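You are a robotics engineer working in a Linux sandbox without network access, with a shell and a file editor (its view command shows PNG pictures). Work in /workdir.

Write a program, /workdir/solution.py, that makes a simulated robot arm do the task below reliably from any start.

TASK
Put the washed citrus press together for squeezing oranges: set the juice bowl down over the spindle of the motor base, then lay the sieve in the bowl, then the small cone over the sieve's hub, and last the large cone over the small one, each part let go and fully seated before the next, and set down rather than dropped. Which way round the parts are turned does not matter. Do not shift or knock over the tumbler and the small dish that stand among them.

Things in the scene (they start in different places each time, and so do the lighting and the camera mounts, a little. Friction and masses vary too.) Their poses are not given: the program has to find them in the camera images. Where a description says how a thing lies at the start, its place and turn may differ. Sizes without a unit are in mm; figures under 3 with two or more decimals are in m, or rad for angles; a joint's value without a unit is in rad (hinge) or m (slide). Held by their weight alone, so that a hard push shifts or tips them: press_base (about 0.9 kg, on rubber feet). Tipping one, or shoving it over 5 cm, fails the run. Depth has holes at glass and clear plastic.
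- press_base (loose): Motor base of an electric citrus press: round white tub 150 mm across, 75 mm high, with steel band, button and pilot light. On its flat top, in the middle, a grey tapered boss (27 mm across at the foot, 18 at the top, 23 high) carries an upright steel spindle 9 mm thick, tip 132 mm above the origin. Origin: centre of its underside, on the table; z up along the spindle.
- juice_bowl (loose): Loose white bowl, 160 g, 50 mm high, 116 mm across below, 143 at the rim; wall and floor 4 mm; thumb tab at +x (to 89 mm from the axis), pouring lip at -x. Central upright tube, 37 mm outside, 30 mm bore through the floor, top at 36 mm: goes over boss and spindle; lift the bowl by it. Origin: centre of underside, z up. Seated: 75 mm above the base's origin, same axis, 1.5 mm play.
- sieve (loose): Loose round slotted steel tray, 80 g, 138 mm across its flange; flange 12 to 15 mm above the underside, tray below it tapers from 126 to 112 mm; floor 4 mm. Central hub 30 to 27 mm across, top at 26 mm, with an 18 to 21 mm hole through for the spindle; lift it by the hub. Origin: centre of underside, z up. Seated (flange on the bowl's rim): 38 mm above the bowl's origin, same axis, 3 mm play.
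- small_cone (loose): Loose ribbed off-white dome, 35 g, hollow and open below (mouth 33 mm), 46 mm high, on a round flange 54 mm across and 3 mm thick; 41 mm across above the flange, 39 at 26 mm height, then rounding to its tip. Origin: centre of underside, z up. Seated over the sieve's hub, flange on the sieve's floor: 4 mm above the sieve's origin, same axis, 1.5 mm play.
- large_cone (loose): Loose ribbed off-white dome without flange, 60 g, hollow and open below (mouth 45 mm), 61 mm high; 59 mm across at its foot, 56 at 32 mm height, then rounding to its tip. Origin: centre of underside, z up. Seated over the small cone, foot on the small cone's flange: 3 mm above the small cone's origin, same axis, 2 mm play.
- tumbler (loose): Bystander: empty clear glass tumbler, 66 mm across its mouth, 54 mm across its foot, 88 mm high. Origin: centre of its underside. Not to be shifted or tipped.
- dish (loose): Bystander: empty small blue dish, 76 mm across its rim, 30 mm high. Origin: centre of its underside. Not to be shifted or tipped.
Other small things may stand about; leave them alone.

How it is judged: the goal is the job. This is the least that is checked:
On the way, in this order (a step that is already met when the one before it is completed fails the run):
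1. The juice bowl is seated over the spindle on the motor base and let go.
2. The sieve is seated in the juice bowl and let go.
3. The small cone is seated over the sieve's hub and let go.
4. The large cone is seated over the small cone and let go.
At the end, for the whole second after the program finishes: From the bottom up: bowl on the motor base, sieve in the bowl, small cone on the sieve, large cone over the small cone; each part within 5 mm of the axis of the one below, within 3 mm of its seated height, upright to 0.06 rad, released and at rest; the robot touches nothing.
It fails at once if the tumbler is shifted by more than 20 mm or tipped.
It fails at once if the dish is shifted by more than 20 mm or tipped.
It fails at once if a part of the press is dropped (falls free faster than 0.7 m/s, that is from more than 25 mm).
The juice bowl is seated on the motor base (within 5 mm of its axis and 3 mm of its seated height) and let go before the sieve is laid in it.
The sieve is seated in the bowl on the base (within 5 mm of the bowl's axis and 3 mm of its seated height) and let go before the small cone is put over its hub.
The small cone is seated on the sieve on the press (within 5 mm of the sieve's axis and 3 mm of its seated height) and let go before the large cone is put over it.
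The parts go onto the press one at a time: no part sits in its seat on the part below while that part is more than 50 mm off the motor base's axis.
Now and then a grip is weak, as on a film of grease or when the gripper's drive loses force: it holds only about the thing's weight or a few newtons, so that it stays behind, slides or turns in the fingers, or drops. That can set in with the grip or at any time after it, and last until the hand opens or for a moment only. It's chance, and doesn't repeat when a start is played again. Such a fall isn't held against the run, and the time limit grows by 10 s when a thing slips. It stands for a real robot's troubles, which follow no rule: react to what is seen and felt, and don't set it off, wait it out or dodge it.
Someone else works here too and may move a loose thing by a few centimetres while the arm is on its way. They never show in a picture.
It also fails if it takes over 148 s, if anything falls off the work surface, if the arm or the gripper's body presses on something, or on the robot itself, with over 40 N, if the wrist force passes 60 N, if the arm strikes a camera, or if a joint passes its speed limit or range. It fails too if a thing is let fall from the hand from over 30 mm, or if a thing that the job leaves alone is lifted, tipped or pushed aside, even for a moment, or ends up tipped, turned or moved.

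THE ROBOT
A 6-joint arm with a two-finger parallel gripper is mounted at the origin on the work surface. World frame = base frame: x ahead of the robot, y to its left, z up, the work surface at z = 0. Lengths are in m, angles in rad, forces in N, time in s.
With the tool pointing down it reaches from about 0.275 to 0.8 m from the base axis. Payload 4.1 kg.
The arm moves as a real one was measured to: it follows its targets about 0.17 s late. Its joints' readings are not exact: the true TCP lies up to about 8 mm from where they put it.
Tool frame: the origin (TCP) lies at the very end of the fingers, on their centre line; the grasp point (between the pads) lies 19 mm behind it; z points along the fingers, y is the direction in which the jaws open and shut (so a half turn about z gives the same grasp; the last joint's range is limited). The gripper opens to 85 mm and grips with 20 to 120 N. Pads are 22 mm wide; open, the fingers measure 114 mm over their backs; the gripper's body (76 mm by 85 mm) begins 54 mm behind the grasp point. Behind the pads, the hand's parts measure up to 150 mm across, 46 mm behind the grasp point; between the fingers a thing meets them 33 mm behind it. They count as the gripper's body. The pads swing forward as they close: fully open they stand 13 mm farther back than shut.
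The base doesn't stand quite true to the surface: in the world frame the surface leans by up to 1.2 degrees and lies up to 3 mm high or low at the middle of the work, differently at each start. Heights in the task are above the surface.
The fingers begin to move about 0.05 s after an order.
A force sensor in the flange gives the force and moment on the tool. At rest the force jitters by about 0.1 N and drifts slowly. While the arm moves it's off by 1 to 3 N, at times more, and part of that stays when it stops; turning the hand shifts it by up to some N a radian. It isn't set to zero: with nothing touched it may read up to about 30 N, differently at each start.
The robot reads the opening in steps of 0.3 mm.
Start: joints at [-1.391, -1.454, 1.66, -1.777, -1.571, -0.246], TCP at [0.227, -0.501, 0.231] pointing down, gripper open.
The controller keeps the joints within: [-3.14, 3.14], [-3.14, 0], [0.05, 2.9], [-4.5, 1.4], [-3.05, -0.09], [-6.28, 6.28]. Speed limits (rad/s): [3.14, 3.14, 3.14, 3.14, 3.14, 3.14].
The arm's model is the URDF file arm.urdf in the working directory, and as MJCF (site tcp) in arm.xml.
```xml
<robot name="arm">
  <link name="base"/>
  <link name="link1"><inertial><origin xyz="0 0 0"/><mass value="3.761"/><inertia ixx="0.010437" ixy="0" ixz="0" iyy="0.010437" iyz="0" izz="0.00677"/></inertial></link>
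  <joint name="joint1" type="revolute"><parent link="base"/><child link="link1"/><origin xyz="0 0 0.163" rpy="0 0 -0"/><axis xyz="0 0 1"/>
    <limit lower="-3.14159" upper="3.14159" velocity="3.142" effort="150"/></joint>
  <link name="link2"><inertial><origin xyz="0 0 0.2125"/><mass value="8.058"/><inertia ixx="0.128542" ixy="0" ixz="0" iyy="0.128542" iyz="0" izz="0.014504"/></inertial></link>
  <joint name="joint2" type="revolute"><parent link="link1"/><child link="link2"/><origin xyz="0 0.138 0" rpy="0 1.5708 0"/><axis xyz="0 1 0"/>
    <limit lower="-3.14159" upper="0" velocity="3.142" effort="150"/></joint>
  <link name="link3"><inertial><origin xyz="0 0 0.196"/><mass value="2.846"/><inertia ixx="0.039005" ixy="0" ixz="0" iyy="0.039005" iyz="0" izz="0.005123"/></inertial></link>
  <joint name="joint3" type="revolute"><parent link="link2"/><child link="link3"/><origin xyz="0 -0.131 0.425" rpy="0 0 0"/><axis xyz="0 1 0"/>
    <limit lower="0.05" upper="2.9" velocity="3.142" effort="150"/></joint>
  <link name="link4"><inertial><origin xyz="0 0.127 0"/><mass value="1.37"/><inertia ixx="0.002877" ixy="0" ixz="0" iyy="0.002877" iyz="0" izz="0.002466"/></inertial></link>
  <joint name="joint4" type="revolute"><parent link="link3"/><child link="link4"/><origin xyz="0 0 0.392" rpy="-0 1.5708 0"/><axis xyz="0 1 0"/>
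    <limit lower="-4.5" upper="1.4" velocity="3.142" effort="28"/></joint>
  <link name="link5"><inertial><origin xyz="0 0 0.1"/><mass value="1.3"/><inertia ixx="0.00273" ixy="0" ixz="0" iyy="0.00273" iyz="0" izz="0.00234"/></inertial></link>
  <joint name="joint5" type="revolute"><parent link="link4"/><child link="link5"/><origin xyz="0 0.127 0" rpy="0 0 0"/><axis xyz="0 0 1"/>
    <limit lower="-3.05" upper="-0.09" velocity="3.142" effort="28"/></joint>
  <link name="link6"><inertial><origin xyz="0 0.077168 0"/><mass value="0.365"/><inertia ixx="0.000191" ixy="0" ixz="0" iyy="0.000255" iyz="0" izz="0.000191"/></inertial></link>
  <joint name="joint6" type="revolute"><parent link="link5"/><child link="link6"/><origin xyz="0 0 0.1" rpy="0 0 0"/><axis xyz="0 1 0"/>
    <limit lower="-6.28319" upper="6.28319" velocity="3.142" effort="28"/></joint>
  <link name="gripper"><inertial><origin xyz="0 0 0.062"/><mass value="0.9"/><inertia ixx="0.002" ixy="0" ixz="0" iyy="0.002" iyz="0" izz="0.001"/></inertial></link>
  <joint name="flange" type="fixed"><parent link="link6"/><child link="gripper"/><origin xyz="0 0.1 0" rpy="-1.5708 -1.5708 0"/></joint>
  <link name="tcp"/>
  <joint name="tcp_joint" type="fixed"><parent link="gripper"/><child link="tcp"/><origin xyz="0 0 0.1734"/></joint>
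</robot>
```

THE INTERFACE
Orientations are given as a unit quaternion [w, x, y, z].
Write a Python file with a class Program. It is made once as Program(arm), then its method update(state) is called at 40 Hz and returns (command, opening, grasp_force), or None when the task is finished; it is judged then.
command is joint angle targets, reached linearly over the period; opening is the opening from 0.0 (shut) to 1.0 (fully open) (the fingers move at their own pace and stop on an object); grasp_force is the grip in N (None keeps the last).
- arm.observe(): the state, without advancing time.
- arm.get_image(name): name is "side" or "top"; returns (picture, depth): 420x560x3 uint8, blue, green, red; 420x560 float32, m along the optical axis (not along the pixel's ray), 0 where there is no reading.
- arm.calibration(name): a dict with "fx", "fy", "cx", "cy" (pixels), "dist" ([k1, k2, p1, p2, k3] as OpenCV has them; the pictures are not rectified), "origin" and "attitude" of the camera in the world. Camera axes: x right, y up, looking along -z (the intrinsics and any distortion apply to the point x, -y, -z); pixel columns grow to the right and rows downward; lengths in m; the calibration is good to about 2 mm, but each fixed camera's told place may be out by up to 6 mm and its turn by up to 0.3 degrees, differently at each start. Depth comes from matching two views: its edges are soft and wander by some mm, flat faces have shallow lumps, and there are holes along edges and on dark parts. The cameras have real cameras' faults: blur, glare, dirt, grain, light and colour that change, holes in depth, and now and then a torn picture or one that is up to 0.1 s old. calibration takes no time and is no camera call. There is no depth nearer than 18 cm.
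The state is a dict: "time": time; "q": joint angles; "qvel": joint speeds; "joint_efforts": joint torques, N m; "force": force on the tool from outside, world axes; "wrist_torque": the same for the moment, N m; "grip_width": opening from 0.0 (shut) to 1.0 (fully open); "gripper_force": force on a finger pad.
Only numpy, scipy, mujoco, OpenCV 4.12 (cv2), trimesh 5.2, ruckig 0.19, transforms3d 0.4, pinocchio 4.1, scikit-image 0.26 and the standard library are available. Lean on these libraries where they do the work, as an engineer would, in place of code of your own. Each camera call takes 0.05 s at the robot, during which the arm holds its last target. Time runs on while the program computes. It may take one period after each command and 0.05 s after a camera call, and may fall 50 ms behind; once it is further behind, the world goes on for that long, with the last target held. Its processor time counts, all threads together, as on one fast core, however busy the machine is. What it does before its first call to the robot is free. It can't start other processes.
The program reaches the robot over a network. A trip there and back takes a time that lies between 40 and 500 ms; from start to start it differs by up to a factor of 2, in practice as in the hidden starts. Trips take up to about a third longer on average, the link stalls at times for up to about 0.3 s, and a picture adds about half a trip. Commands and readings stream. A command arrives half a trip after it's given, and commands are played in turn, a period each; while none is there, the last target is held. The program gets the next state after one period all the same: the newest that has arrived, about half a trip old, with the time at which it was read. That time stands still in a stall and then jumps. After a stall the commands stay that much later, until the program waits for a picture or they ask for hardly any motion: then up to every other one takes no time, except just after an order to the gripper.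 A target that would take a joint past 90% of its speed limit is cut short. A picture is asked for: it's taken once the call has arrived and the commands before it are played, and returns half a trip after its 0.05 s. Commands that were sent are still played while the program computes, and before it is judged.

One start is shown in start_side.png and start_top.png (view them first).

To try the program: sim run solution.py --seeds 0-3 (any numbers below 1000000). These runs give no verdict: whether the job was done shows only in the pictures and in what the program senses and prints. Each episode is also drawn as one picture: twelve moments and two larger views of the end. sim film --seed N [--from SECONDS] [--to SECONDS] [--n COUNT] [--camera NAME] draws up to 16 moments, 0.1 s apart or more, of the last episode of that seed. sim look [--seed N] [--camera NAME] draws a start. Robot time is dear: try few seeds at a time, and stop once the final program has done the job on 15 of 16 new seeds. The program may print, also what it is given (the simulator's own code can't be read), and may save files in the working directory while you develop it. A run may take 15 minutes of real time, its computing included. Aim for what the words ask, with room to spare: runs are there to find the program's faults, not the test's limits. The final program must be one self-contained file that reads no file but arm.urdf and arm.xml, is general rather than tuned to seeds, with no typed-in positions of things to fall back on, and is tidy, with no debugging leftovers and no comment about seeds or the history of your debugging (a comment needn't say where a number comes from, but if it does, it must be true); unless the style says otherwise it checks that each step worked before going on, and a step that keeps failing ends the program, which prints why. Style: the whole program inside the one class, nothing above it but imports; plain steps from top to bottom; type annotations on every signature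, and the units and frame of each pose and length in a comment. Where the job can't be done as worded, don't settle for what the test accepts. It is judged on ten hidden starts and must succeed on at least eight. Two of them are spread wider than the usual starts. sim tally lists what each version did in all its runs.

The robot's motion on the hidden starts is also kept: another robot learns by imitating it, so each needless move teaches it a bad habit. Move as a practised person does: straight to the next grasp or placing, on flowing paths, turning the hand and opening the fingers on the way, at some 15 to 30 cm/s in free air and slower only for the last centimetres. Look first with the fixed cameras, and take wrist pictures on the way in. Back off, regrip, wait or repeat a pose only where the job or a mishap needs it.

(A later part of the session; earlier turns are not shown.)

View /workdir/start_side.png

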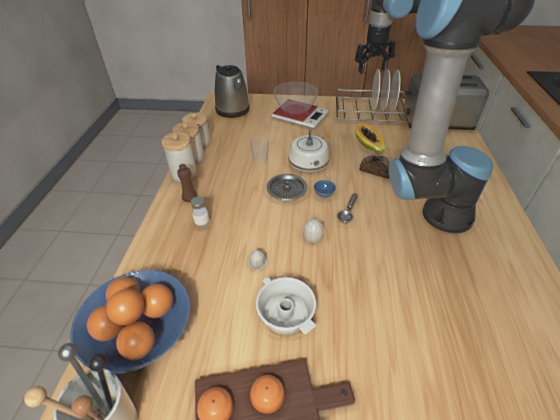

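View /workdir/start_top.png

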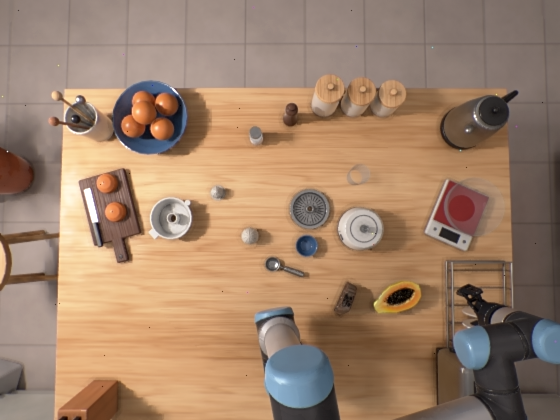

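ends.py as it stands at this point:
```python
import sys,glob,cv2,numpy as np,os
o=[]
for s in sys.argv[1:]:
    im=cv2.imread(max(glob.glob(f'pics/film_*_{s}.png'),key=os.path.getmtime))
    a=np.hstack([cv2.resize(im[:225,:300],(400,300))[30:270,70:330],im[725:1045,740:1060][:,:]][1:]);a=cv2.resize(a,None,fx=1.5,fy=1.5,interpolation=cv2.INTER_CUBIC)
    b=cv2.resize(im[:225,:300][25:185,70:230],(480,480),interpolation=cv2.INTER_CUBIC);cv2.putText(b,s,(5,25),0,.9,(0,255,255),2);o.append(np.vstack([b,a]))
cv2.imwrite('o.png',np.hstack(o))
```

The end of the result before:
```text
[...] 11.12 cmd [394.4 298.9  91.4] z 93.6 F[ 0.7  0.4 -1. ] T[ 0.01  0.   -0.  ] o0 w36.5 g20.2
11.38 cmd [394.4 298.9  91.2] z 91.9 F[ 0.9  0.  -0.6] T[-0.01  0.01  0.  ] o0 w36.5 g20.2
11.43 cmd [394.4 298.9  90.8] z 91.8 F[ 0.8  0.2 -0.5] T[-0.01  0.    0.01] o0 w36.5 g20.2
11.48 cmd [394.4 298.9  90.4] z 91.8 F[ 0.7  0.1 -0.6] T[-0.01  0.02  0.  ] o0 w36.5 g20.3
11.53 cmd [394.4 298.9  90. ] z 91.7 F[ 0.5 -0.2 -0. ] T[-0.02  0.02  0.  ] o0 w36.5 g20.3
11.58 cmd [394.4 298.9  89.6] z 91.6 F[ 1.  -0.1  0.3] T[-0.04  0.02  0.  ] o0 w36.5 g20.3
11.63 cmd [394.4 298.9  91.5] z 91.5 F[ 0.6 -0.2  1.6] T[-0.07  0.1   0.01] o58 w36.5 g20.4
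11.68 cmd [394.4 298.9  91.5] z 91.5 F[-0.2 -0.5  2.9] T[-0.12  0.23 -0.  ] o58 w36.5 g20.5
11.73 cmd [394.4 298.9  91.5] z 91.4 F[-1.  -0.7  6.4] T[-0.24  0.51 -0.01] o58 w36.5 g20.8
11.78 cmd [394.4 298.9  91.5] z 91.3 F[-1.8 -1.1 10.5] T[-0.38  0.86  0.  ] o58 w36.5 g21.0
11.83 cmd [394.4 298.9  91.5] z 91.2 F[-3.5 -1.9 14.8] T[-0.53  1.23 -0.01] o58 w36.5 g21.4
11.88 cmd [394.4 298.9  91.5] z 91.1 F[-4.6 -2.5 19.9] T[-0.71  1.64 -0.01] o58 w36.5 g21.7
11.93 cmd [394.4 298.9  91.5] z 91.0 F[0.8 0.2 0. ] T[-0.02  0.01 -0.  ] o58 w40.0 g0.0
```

```bash
cd /workdir; md5sum solution.py; sim run solution.py --seeds 200-203 | grep -v "drawn\|seated$\|printed"; python3 ends.py 200 201 202 203; cp o.png e1.png; sim run solution.py --seeds 204-207 | grep -v "drawn\|seated$\|printed"; python3 ends.py 204 205 206 207
```

View /workdir/e1.png

View /workdir/o.png

```text
eb3a1a18fe19756587e9689dfc89d1e8  solution.py
seed 200: ran (37.97 s, 2.54 s of it while the program computed)
  peaks (forces smoothed over 0.04 s; joint_speed as a share of its limit): {'wrist_N': 9.83, 'joint_speed': 0.24}
     36.59 s  the press is together
seed 201: ran (44.46 s, 3.22 s of it while the program computed)
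  peaks (forces smoothed over 0.04 s; joint_speed as a share of its limit): {'wrist_N': 11.05, 'joint_speed': 0.25}
     24.04 s  the small cone slipped out of the fingers
     43.09 s  the press is together
seed 202: ran (39.0 s, 2.62 s of it while the program computed)
  peaks (forces smoothed over 0.04 s; joint_speed as a share of its limit): {'wrist_N': 14.29, 'joint_speed': 0.38}
     37.62 s  the press is together
seed 203: ran (42.28 s, 2.57 s of it while the program computed)
  peaks (forces smoothed over 0.04 s; joint_speed as a share of its limit): {'wrist_N': 14.25, 'joint_speed': 0.26}; upsets: ['juice_bowl was moved 23 mm at 3.2 s']
     40.88 s  the press is together
4 run
seed 204: ran (50.17 s, 3.4 s of it while the program computed)
  peaks (forces smoothed over 0.04 s; joint_speed as a share of its limit): {'wrist_N': 12.44, 'joint_speed': 0.27}
     27.93 s  the small cone slipped out of the fingers
     48.73 s  the press is together
seed 205: ran (43.07 s, 2.62 s of it while the program computed)
  peaks (forces smoothed over 0.04 s; joint_speed as a share of its limit): {'wrist_N': 11.41, 'joint_speed': 0.21}; upsets: ['juice_bowl was moved 21 mm at 3.6 s']
     41.68 s  the press is together
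seed 206: ran (41.64 s, 2.52 s of it while the program computed)
  peaks (forces smoothed over 0.04 s; joint_speed as a share of its limit): {'wrist_N': 13.22, 'joint_speed': 0.24}; upsets: ['juice_bowl was moved 22 mm at 3.6 s']
     40.24 s  the press is together
seed 207: ran (39.94 s, 2.73 s of it while the program computed)
  peaks (forces smoothed over 0.04 s; joint_speed as a share of its limit): {'wrist_N': 9.69, 'joint_speed': 0.29}; upsets: ['juice_bowl was moved 16 mm at 4.4 s']
     38.57 s  the press is together
4 run
```

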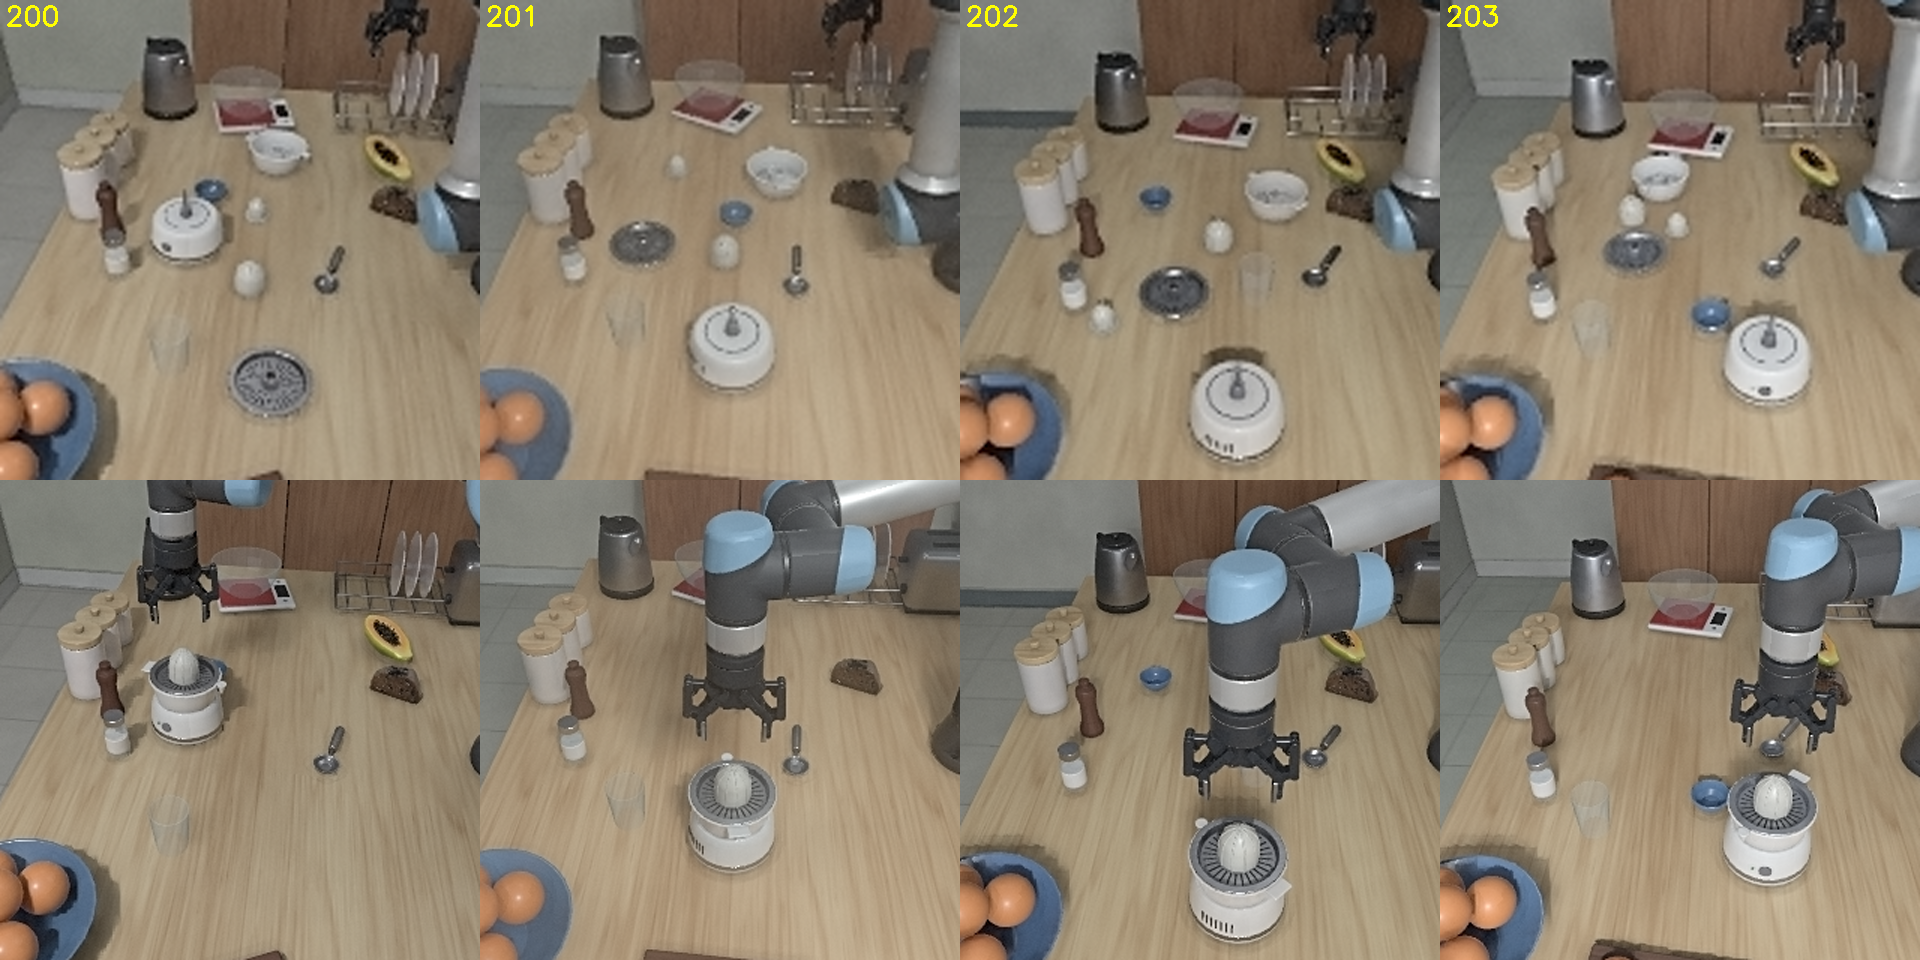

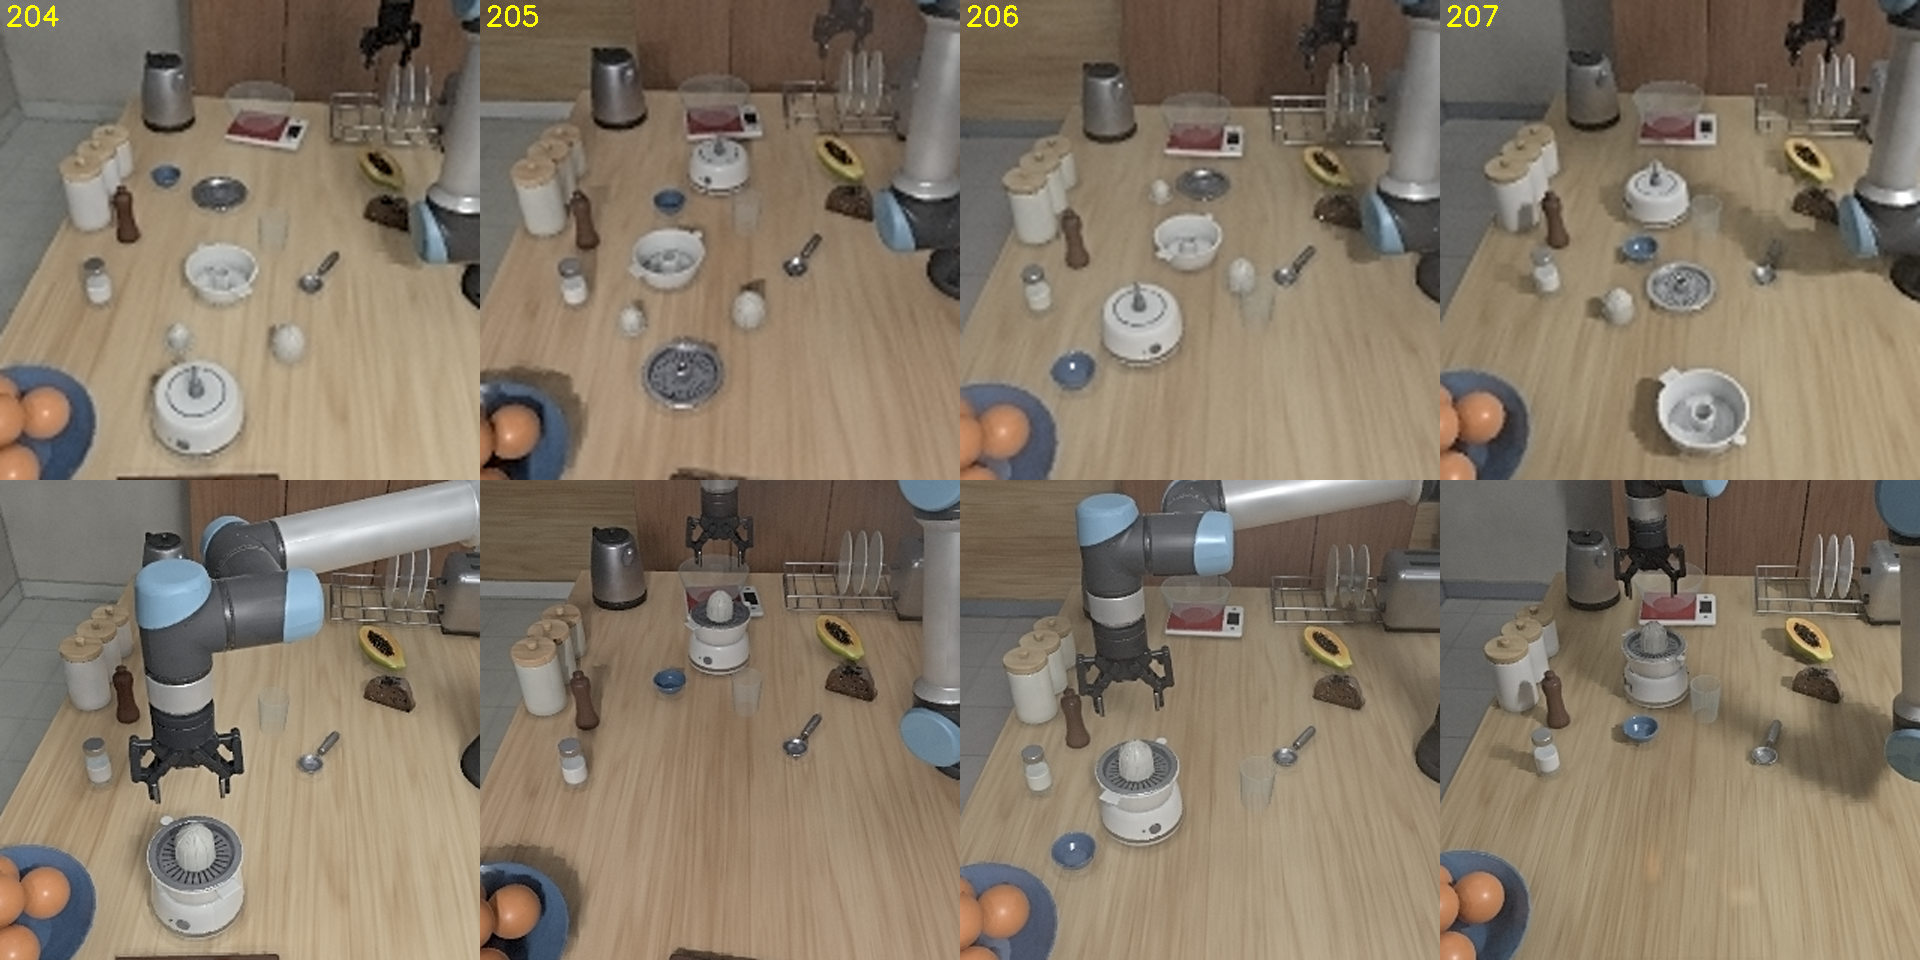

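```bash
cd /workdir; sim film --seed 204 --from 26.2 --to 28.4 --n 12; sim film --seed 201 --from 22.4 --to 24.6 --n 12; ls -t pics | head -2
```

```text
picture: /workdir/pics/part_1_204.png
picture: /workdir/pics/part_2_201.png
part_2_201.png
part_1_204.png
```

View /workdir/pics/part_1_204.png

View /workdir/pics/part_2_201.png

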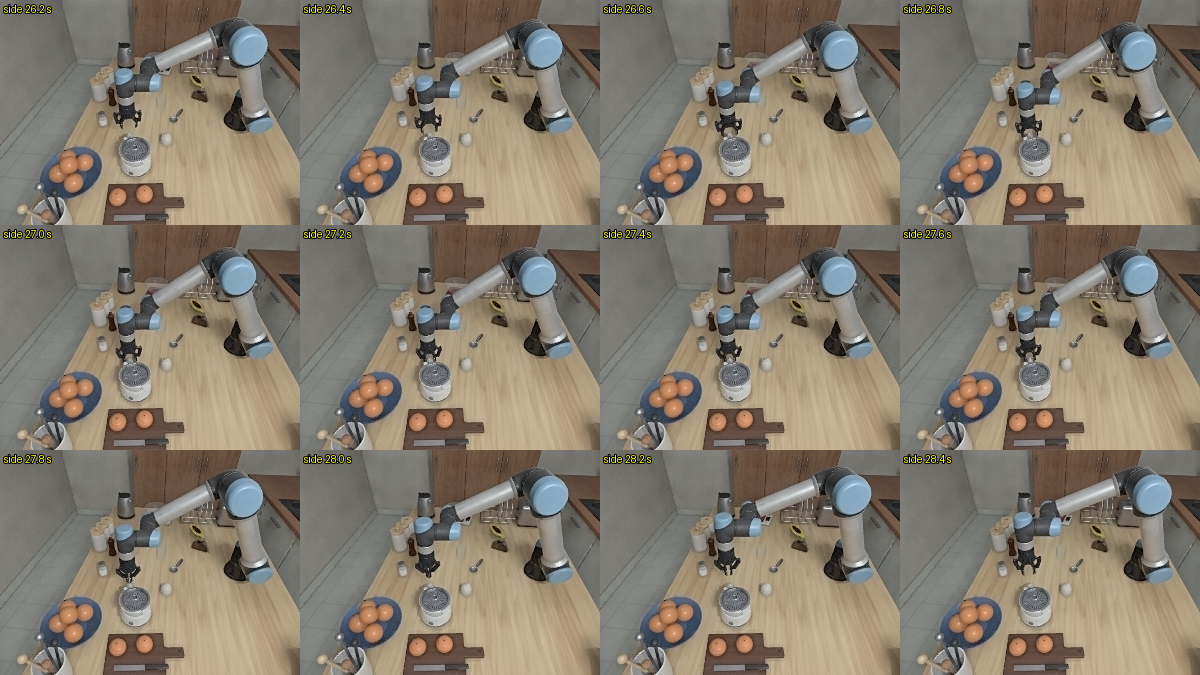

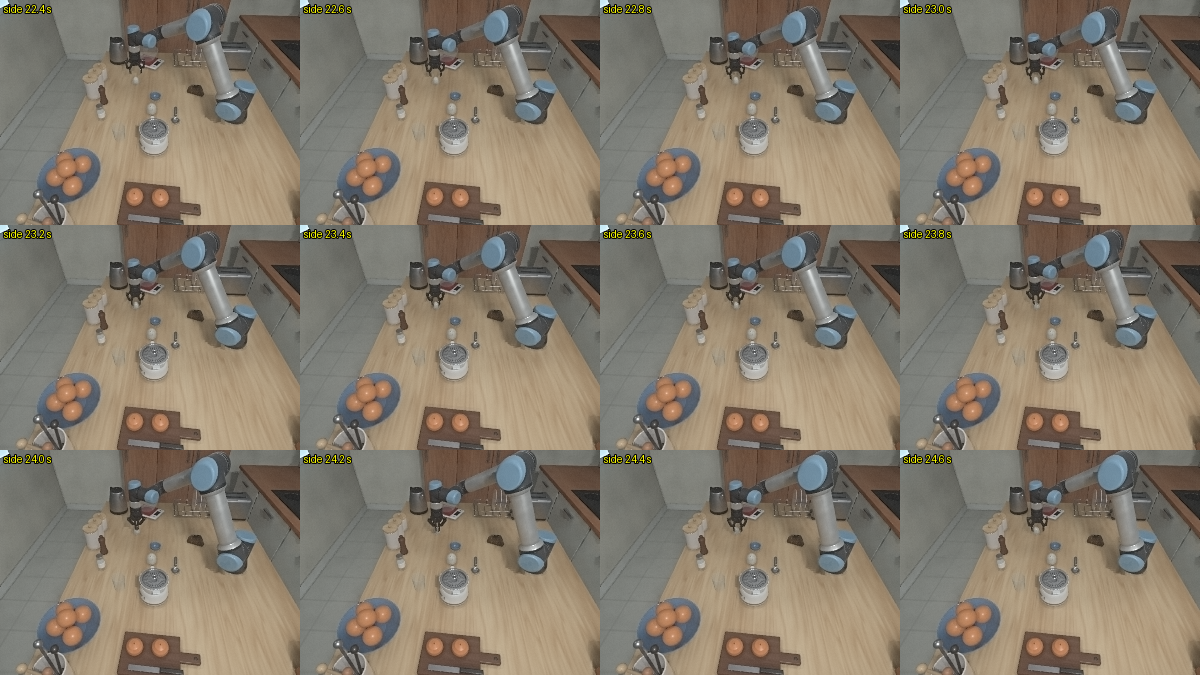

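```bash
cd /workdir; sim run solution.py --seeds 208-211 | grep -v "drawn\|seated$\|printed"; python3 ends.py 208 209 210 211; cp o.png e1.png; sim run solution.py --seeds 212-215 | grep -v "drawn\|seated$\|printed"; python3 ends.py 212 213 214 215
```

View /workdir/e1.png

View /workdir/o.png

```text
seed 208: ran (39.88 s, 2.6 s of it while the program computed)
  peaks (forces smoothed over 0.04 s; joint_speed as a share of its limit): {'wrist_N': 10.94, 'joint_speed': 0.41}
     38.48 s  the press is together
seed 209: ran (50.83 s, 3.23 s of it while the program computed)
  peaks (forces smoothed over 0.04 s; joint_speed as a share of its limit): {'wrist_N': 17.27, 'joint_speed': 0.26}
     29.06 s  the small cone slipped out of the fingers
     49.42 s  the press is together
seed 210: ran (45.55 s, 2.71 s of it while the program computed)
  peaks (forces smoothed over 0.04 s; joint_speed as a share of its limit): {'wrist_N': 17.14, 'joint_speed': 0.25}; upsets: ['juice_bowl was moved 23 mm at 3.5 s']
     44.13 s  the press is together
seed 211: ran (43.05 s, 3.74 s of it while the program computed)
  peaks (forces smoothed over 0.04 s; joint_speed as a share of its limit): {'wrist_N': 11.51, 'joint_speed': 0.24}; upsets: ['juice_bowl was moved 22 mm at 2.8 s']
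     14.62 s  the sieve slipped out of the fingers
     41.64 s  the press is together
4 run
seed 212: ran (44.48 s, 2.72 s of it while the program computed)
  peaks (forces smoothed over 0.04 s; joint_speed as a share of its limit): {'wrist_N': 13.85, 'joint_speed': 0.22}
     43.06 s  the press is together
seed 213: ran (48.64 s, 3.87 s of it while the program computed)
  peaks (forces smoothed over 0.04 s; joint_speed as a share of its limit): {'wrist_N': 12.96, 'joint_speed': 0.32}
     17.57 s  the sieve slipped out of the fingers
     47.23 s  the press is together
seed 214: ran (41.36 s, 2.72 s of it while the program computed)
  peaks (forces smoothed over 0.04 s; joint_speed as a share of its limit): {'wrist_N': 10.92, 'joint_speed': 0.3}; upsets: ['juice_bowl was moved 24 mm at 4.5 s']
     39.98 s  the press is together
seed 215: ran (40.51 s, 2.73 s of it while the program computed)
  peaks (forces smoothed over 0.04 s; joint_speed as a share of its limit): {'wrist_N': 10.29, 'joint_speed': 0.24}; upsets: ['juice_bowl was moved 25 mm at 3.0 s']
     39.08 s  the press is together
4 run
```

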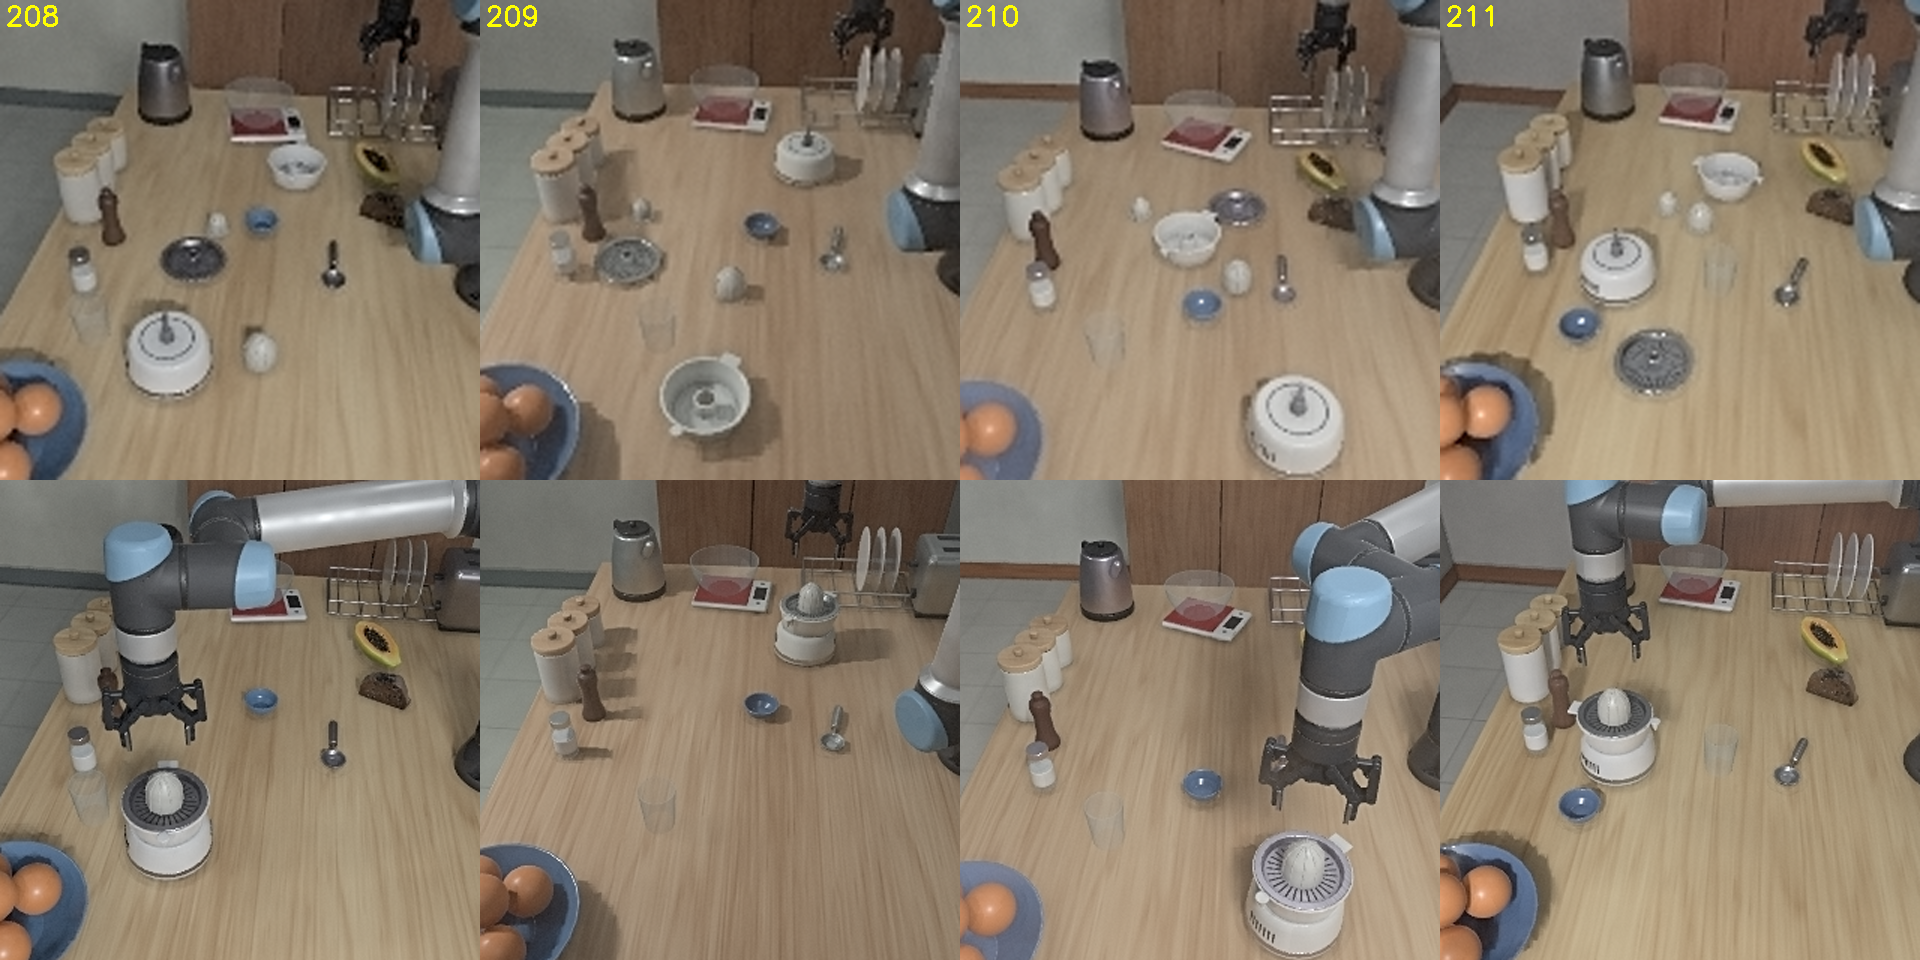

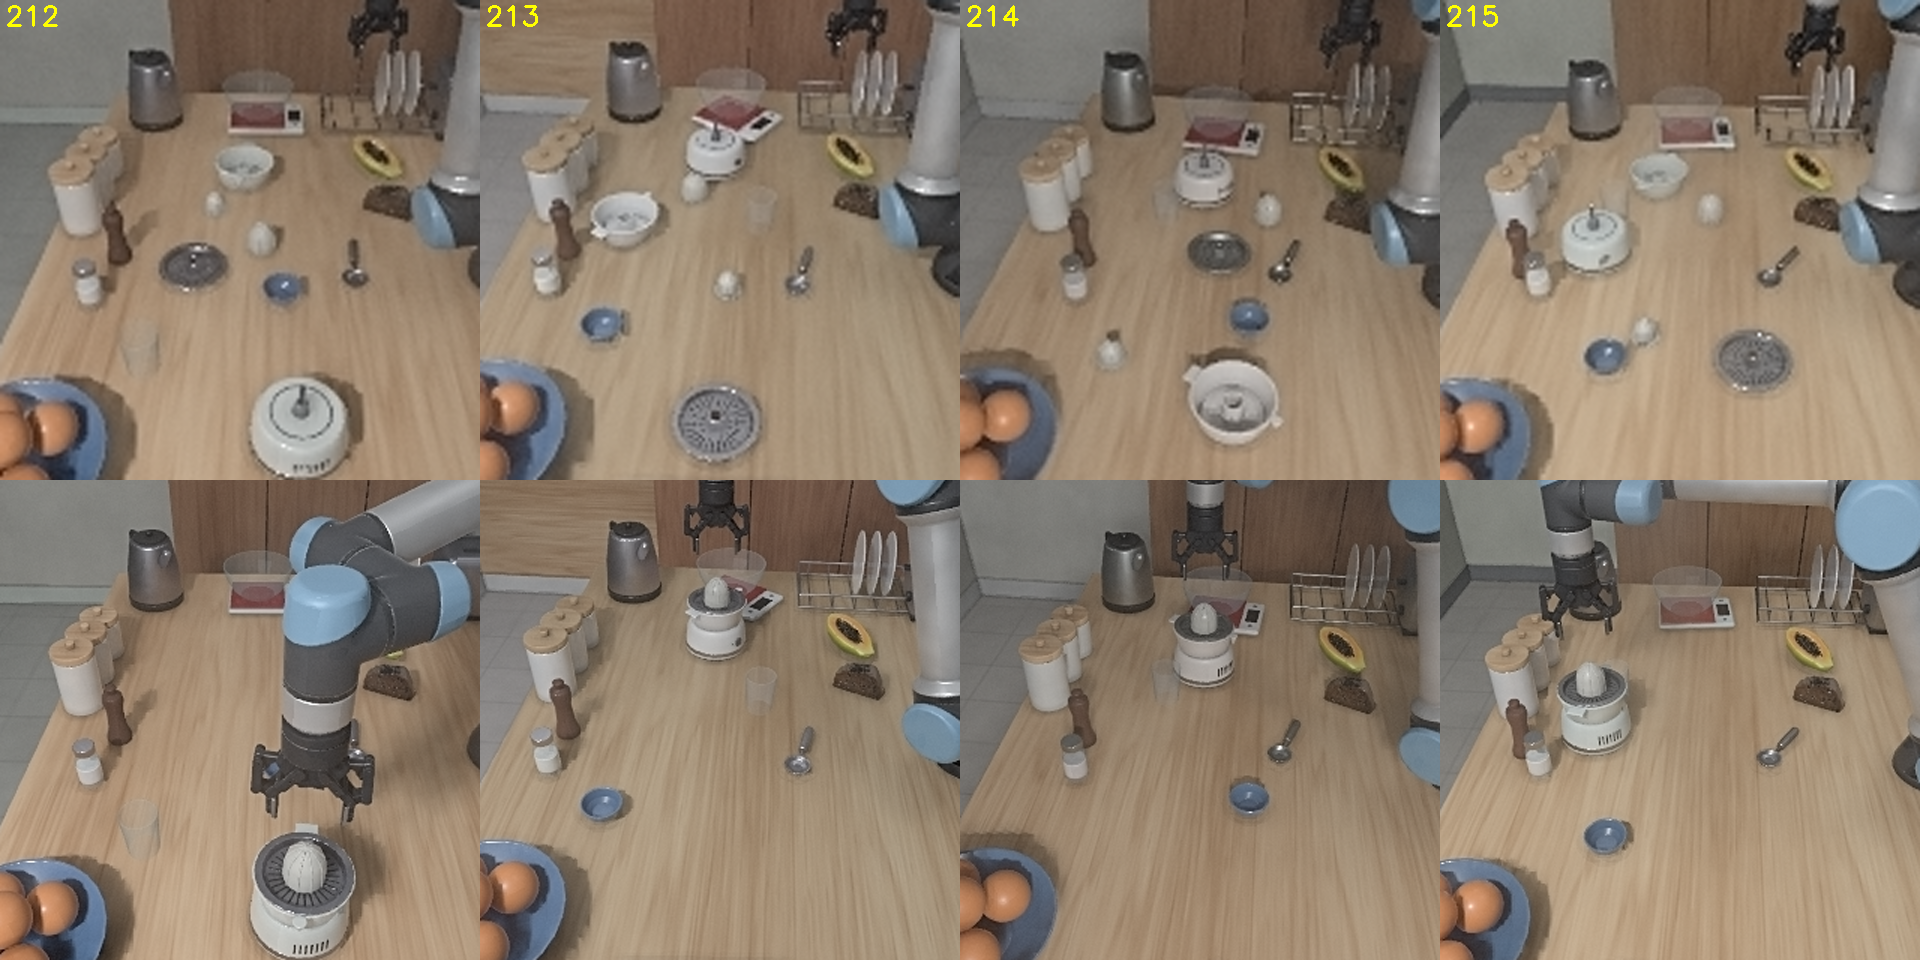

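```bash
cd /workdir; sim film --seed 209 --from 28.2 --to 29.4 --n 4; sim film --seed 211 --from 13.8 --to 15.0 --n 4; sim film --seed 213 --from 16.7 --to 17.9 --n 4; python3 -c "
import cv2,glob,numpy as np
cv2.imwrite('o.png',cv2.resize(np.vstack([cv2.imread(glob.glob(f'pics/part_*_{s}.png')[0]) for s in(209,211,213)]),None,fx=1.6,fy=1.6))"; md5sum solution.py; sim tally solution.py | tail -25; grep -n "print\|seed\|open(" solution.py; mkdir -p dev && mv cam.py fit.py ev*.py v.py t[0-9].py off.py prof.py probe.py grab.py touch.py wp.py dd.py dev.py ed.py edit.py fp.py lg.py pk.py sh.py ends.py *.txt R.pkl data dev/; ls
```

View /workdir/o.png

```text
picture: /workdir/pics/part_3_209.png
picture: /workdir/pics/part_4_211.png
picture: /workdir/pics/part_5_213.png
eb3a1a18fe19756587e9689dfc89d1e8  solution.py
versions 1-6: 27 runs
version 7, dd.py: 2 runs, on seeds 2-3; peak wrist force 16 N, highest fall 106 mm, largest shift of a thing to be left alone 0 mm
version 8, dd.py: 2 runs, on seeds 3-4; peak wrist force 18 N, highest fall 109 mm, largest shift of a thing to be left alone 0 mm
version 9, dd.py: 4 runs, on seeds 3-6; peak wrist force 18 N, highest fall 98 mm, largest shift of a thing to be left alone 0 mm
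version 10, dd.py: 1 runs, on seeds 5; peak wrist force 21 N, highest fall 130 mm, largest shift of a thing to be left alone 0 mm
version 11, dd.py: 1 runs, on seeds 4; peak wrist force 12 N, highest fall 107 mm, largest shift of a thing to be left alone 0 mm
version 12, dd.py: 1 runs, on seeds 2; peak wrist force 8 N, highest fall 3 mm, largest shift of a thing to be left alone 0 mm
version 13, dd.py: 1 runs, on seeds 2; peak wrist force 13 N, highest fall 3 mm, largest shift of a thing to be left alone 3 mm
version 14, dd.py: 1 runs, on seeds 8; peak wrist force 12 N, highest fall 0 mm, largest shift of a thing to be left alone 0 mm
version 15, solution.py: 8 runs, on seeds 100-107; peak wrist force 43 N, highest fall 0 mm, largest shift of a thing to be left alone 0 mm
version 16, dev.py: 1 runs, on seeds 105; peak wrist force 22 N, highest fall 0 mm, largest shift of a thing to be left alone 0 mm
version 17, dev.py: 1 runs, on seeds 105; peak wrist force 18 N, highest fall 0 mm, largest shift of a thing to be left alone 0 mm
version 18, solution.py as it stands: 16 runs, on seeds 200-215; peak wrist force 17 N, highest fall 2 mm, largest shift of a thing to be left alone 0 mm
173:        print(f"{self.state['time']:6.2f} s  {message}")
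a.png
arm.urdf
arm.xml
dev
e1.png
o.png
o2.png
o_side.png
o_top.png
pics
solution.py
start_side.png
start_top.png
```

```text
read_image /workdir/o.png failed: ret.returncode=1, ret.stderr=b'convert: the picture is 1920x4320 pixels; each side may be at most 4096\n'
```

```bash
cd /workdir; python3 -c "
import cv2
cv2.imwrite('o.png',cv2.resize(cv2.imread('o.png'),None,fx=.45,fy=.45,interpolation=cv2.INTER_AREA))"; mv a.png e1.png o2.png o_side.png o_top.png dev/
```

View /workdir/o.png

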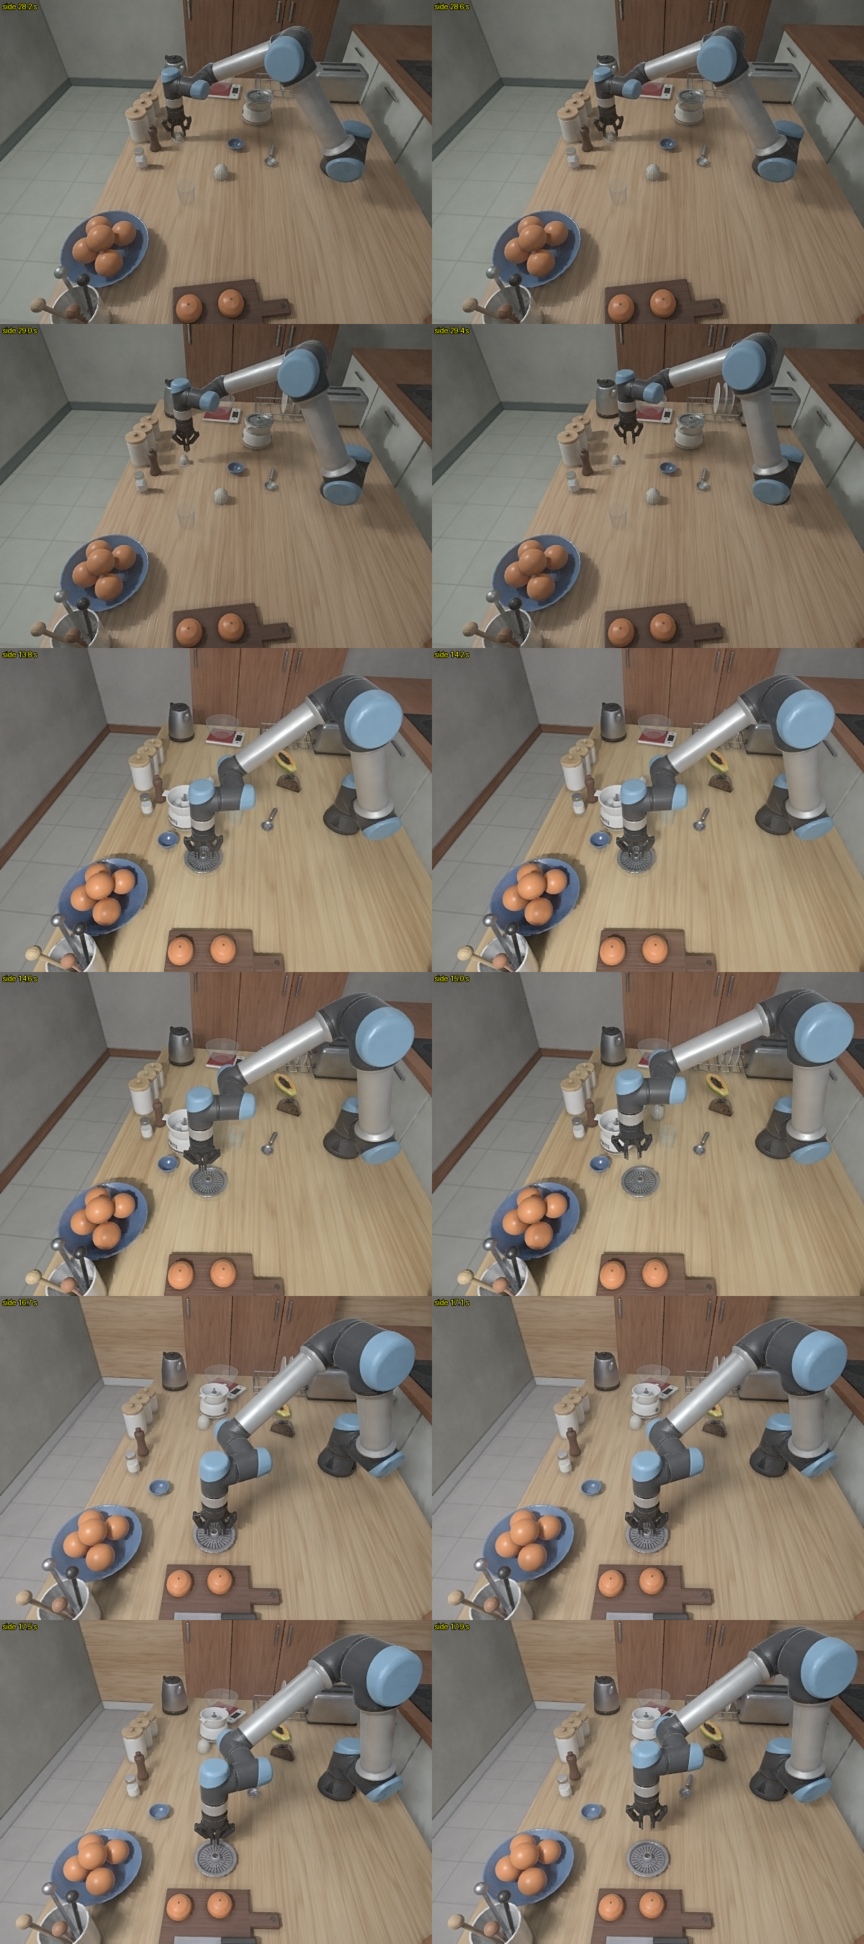

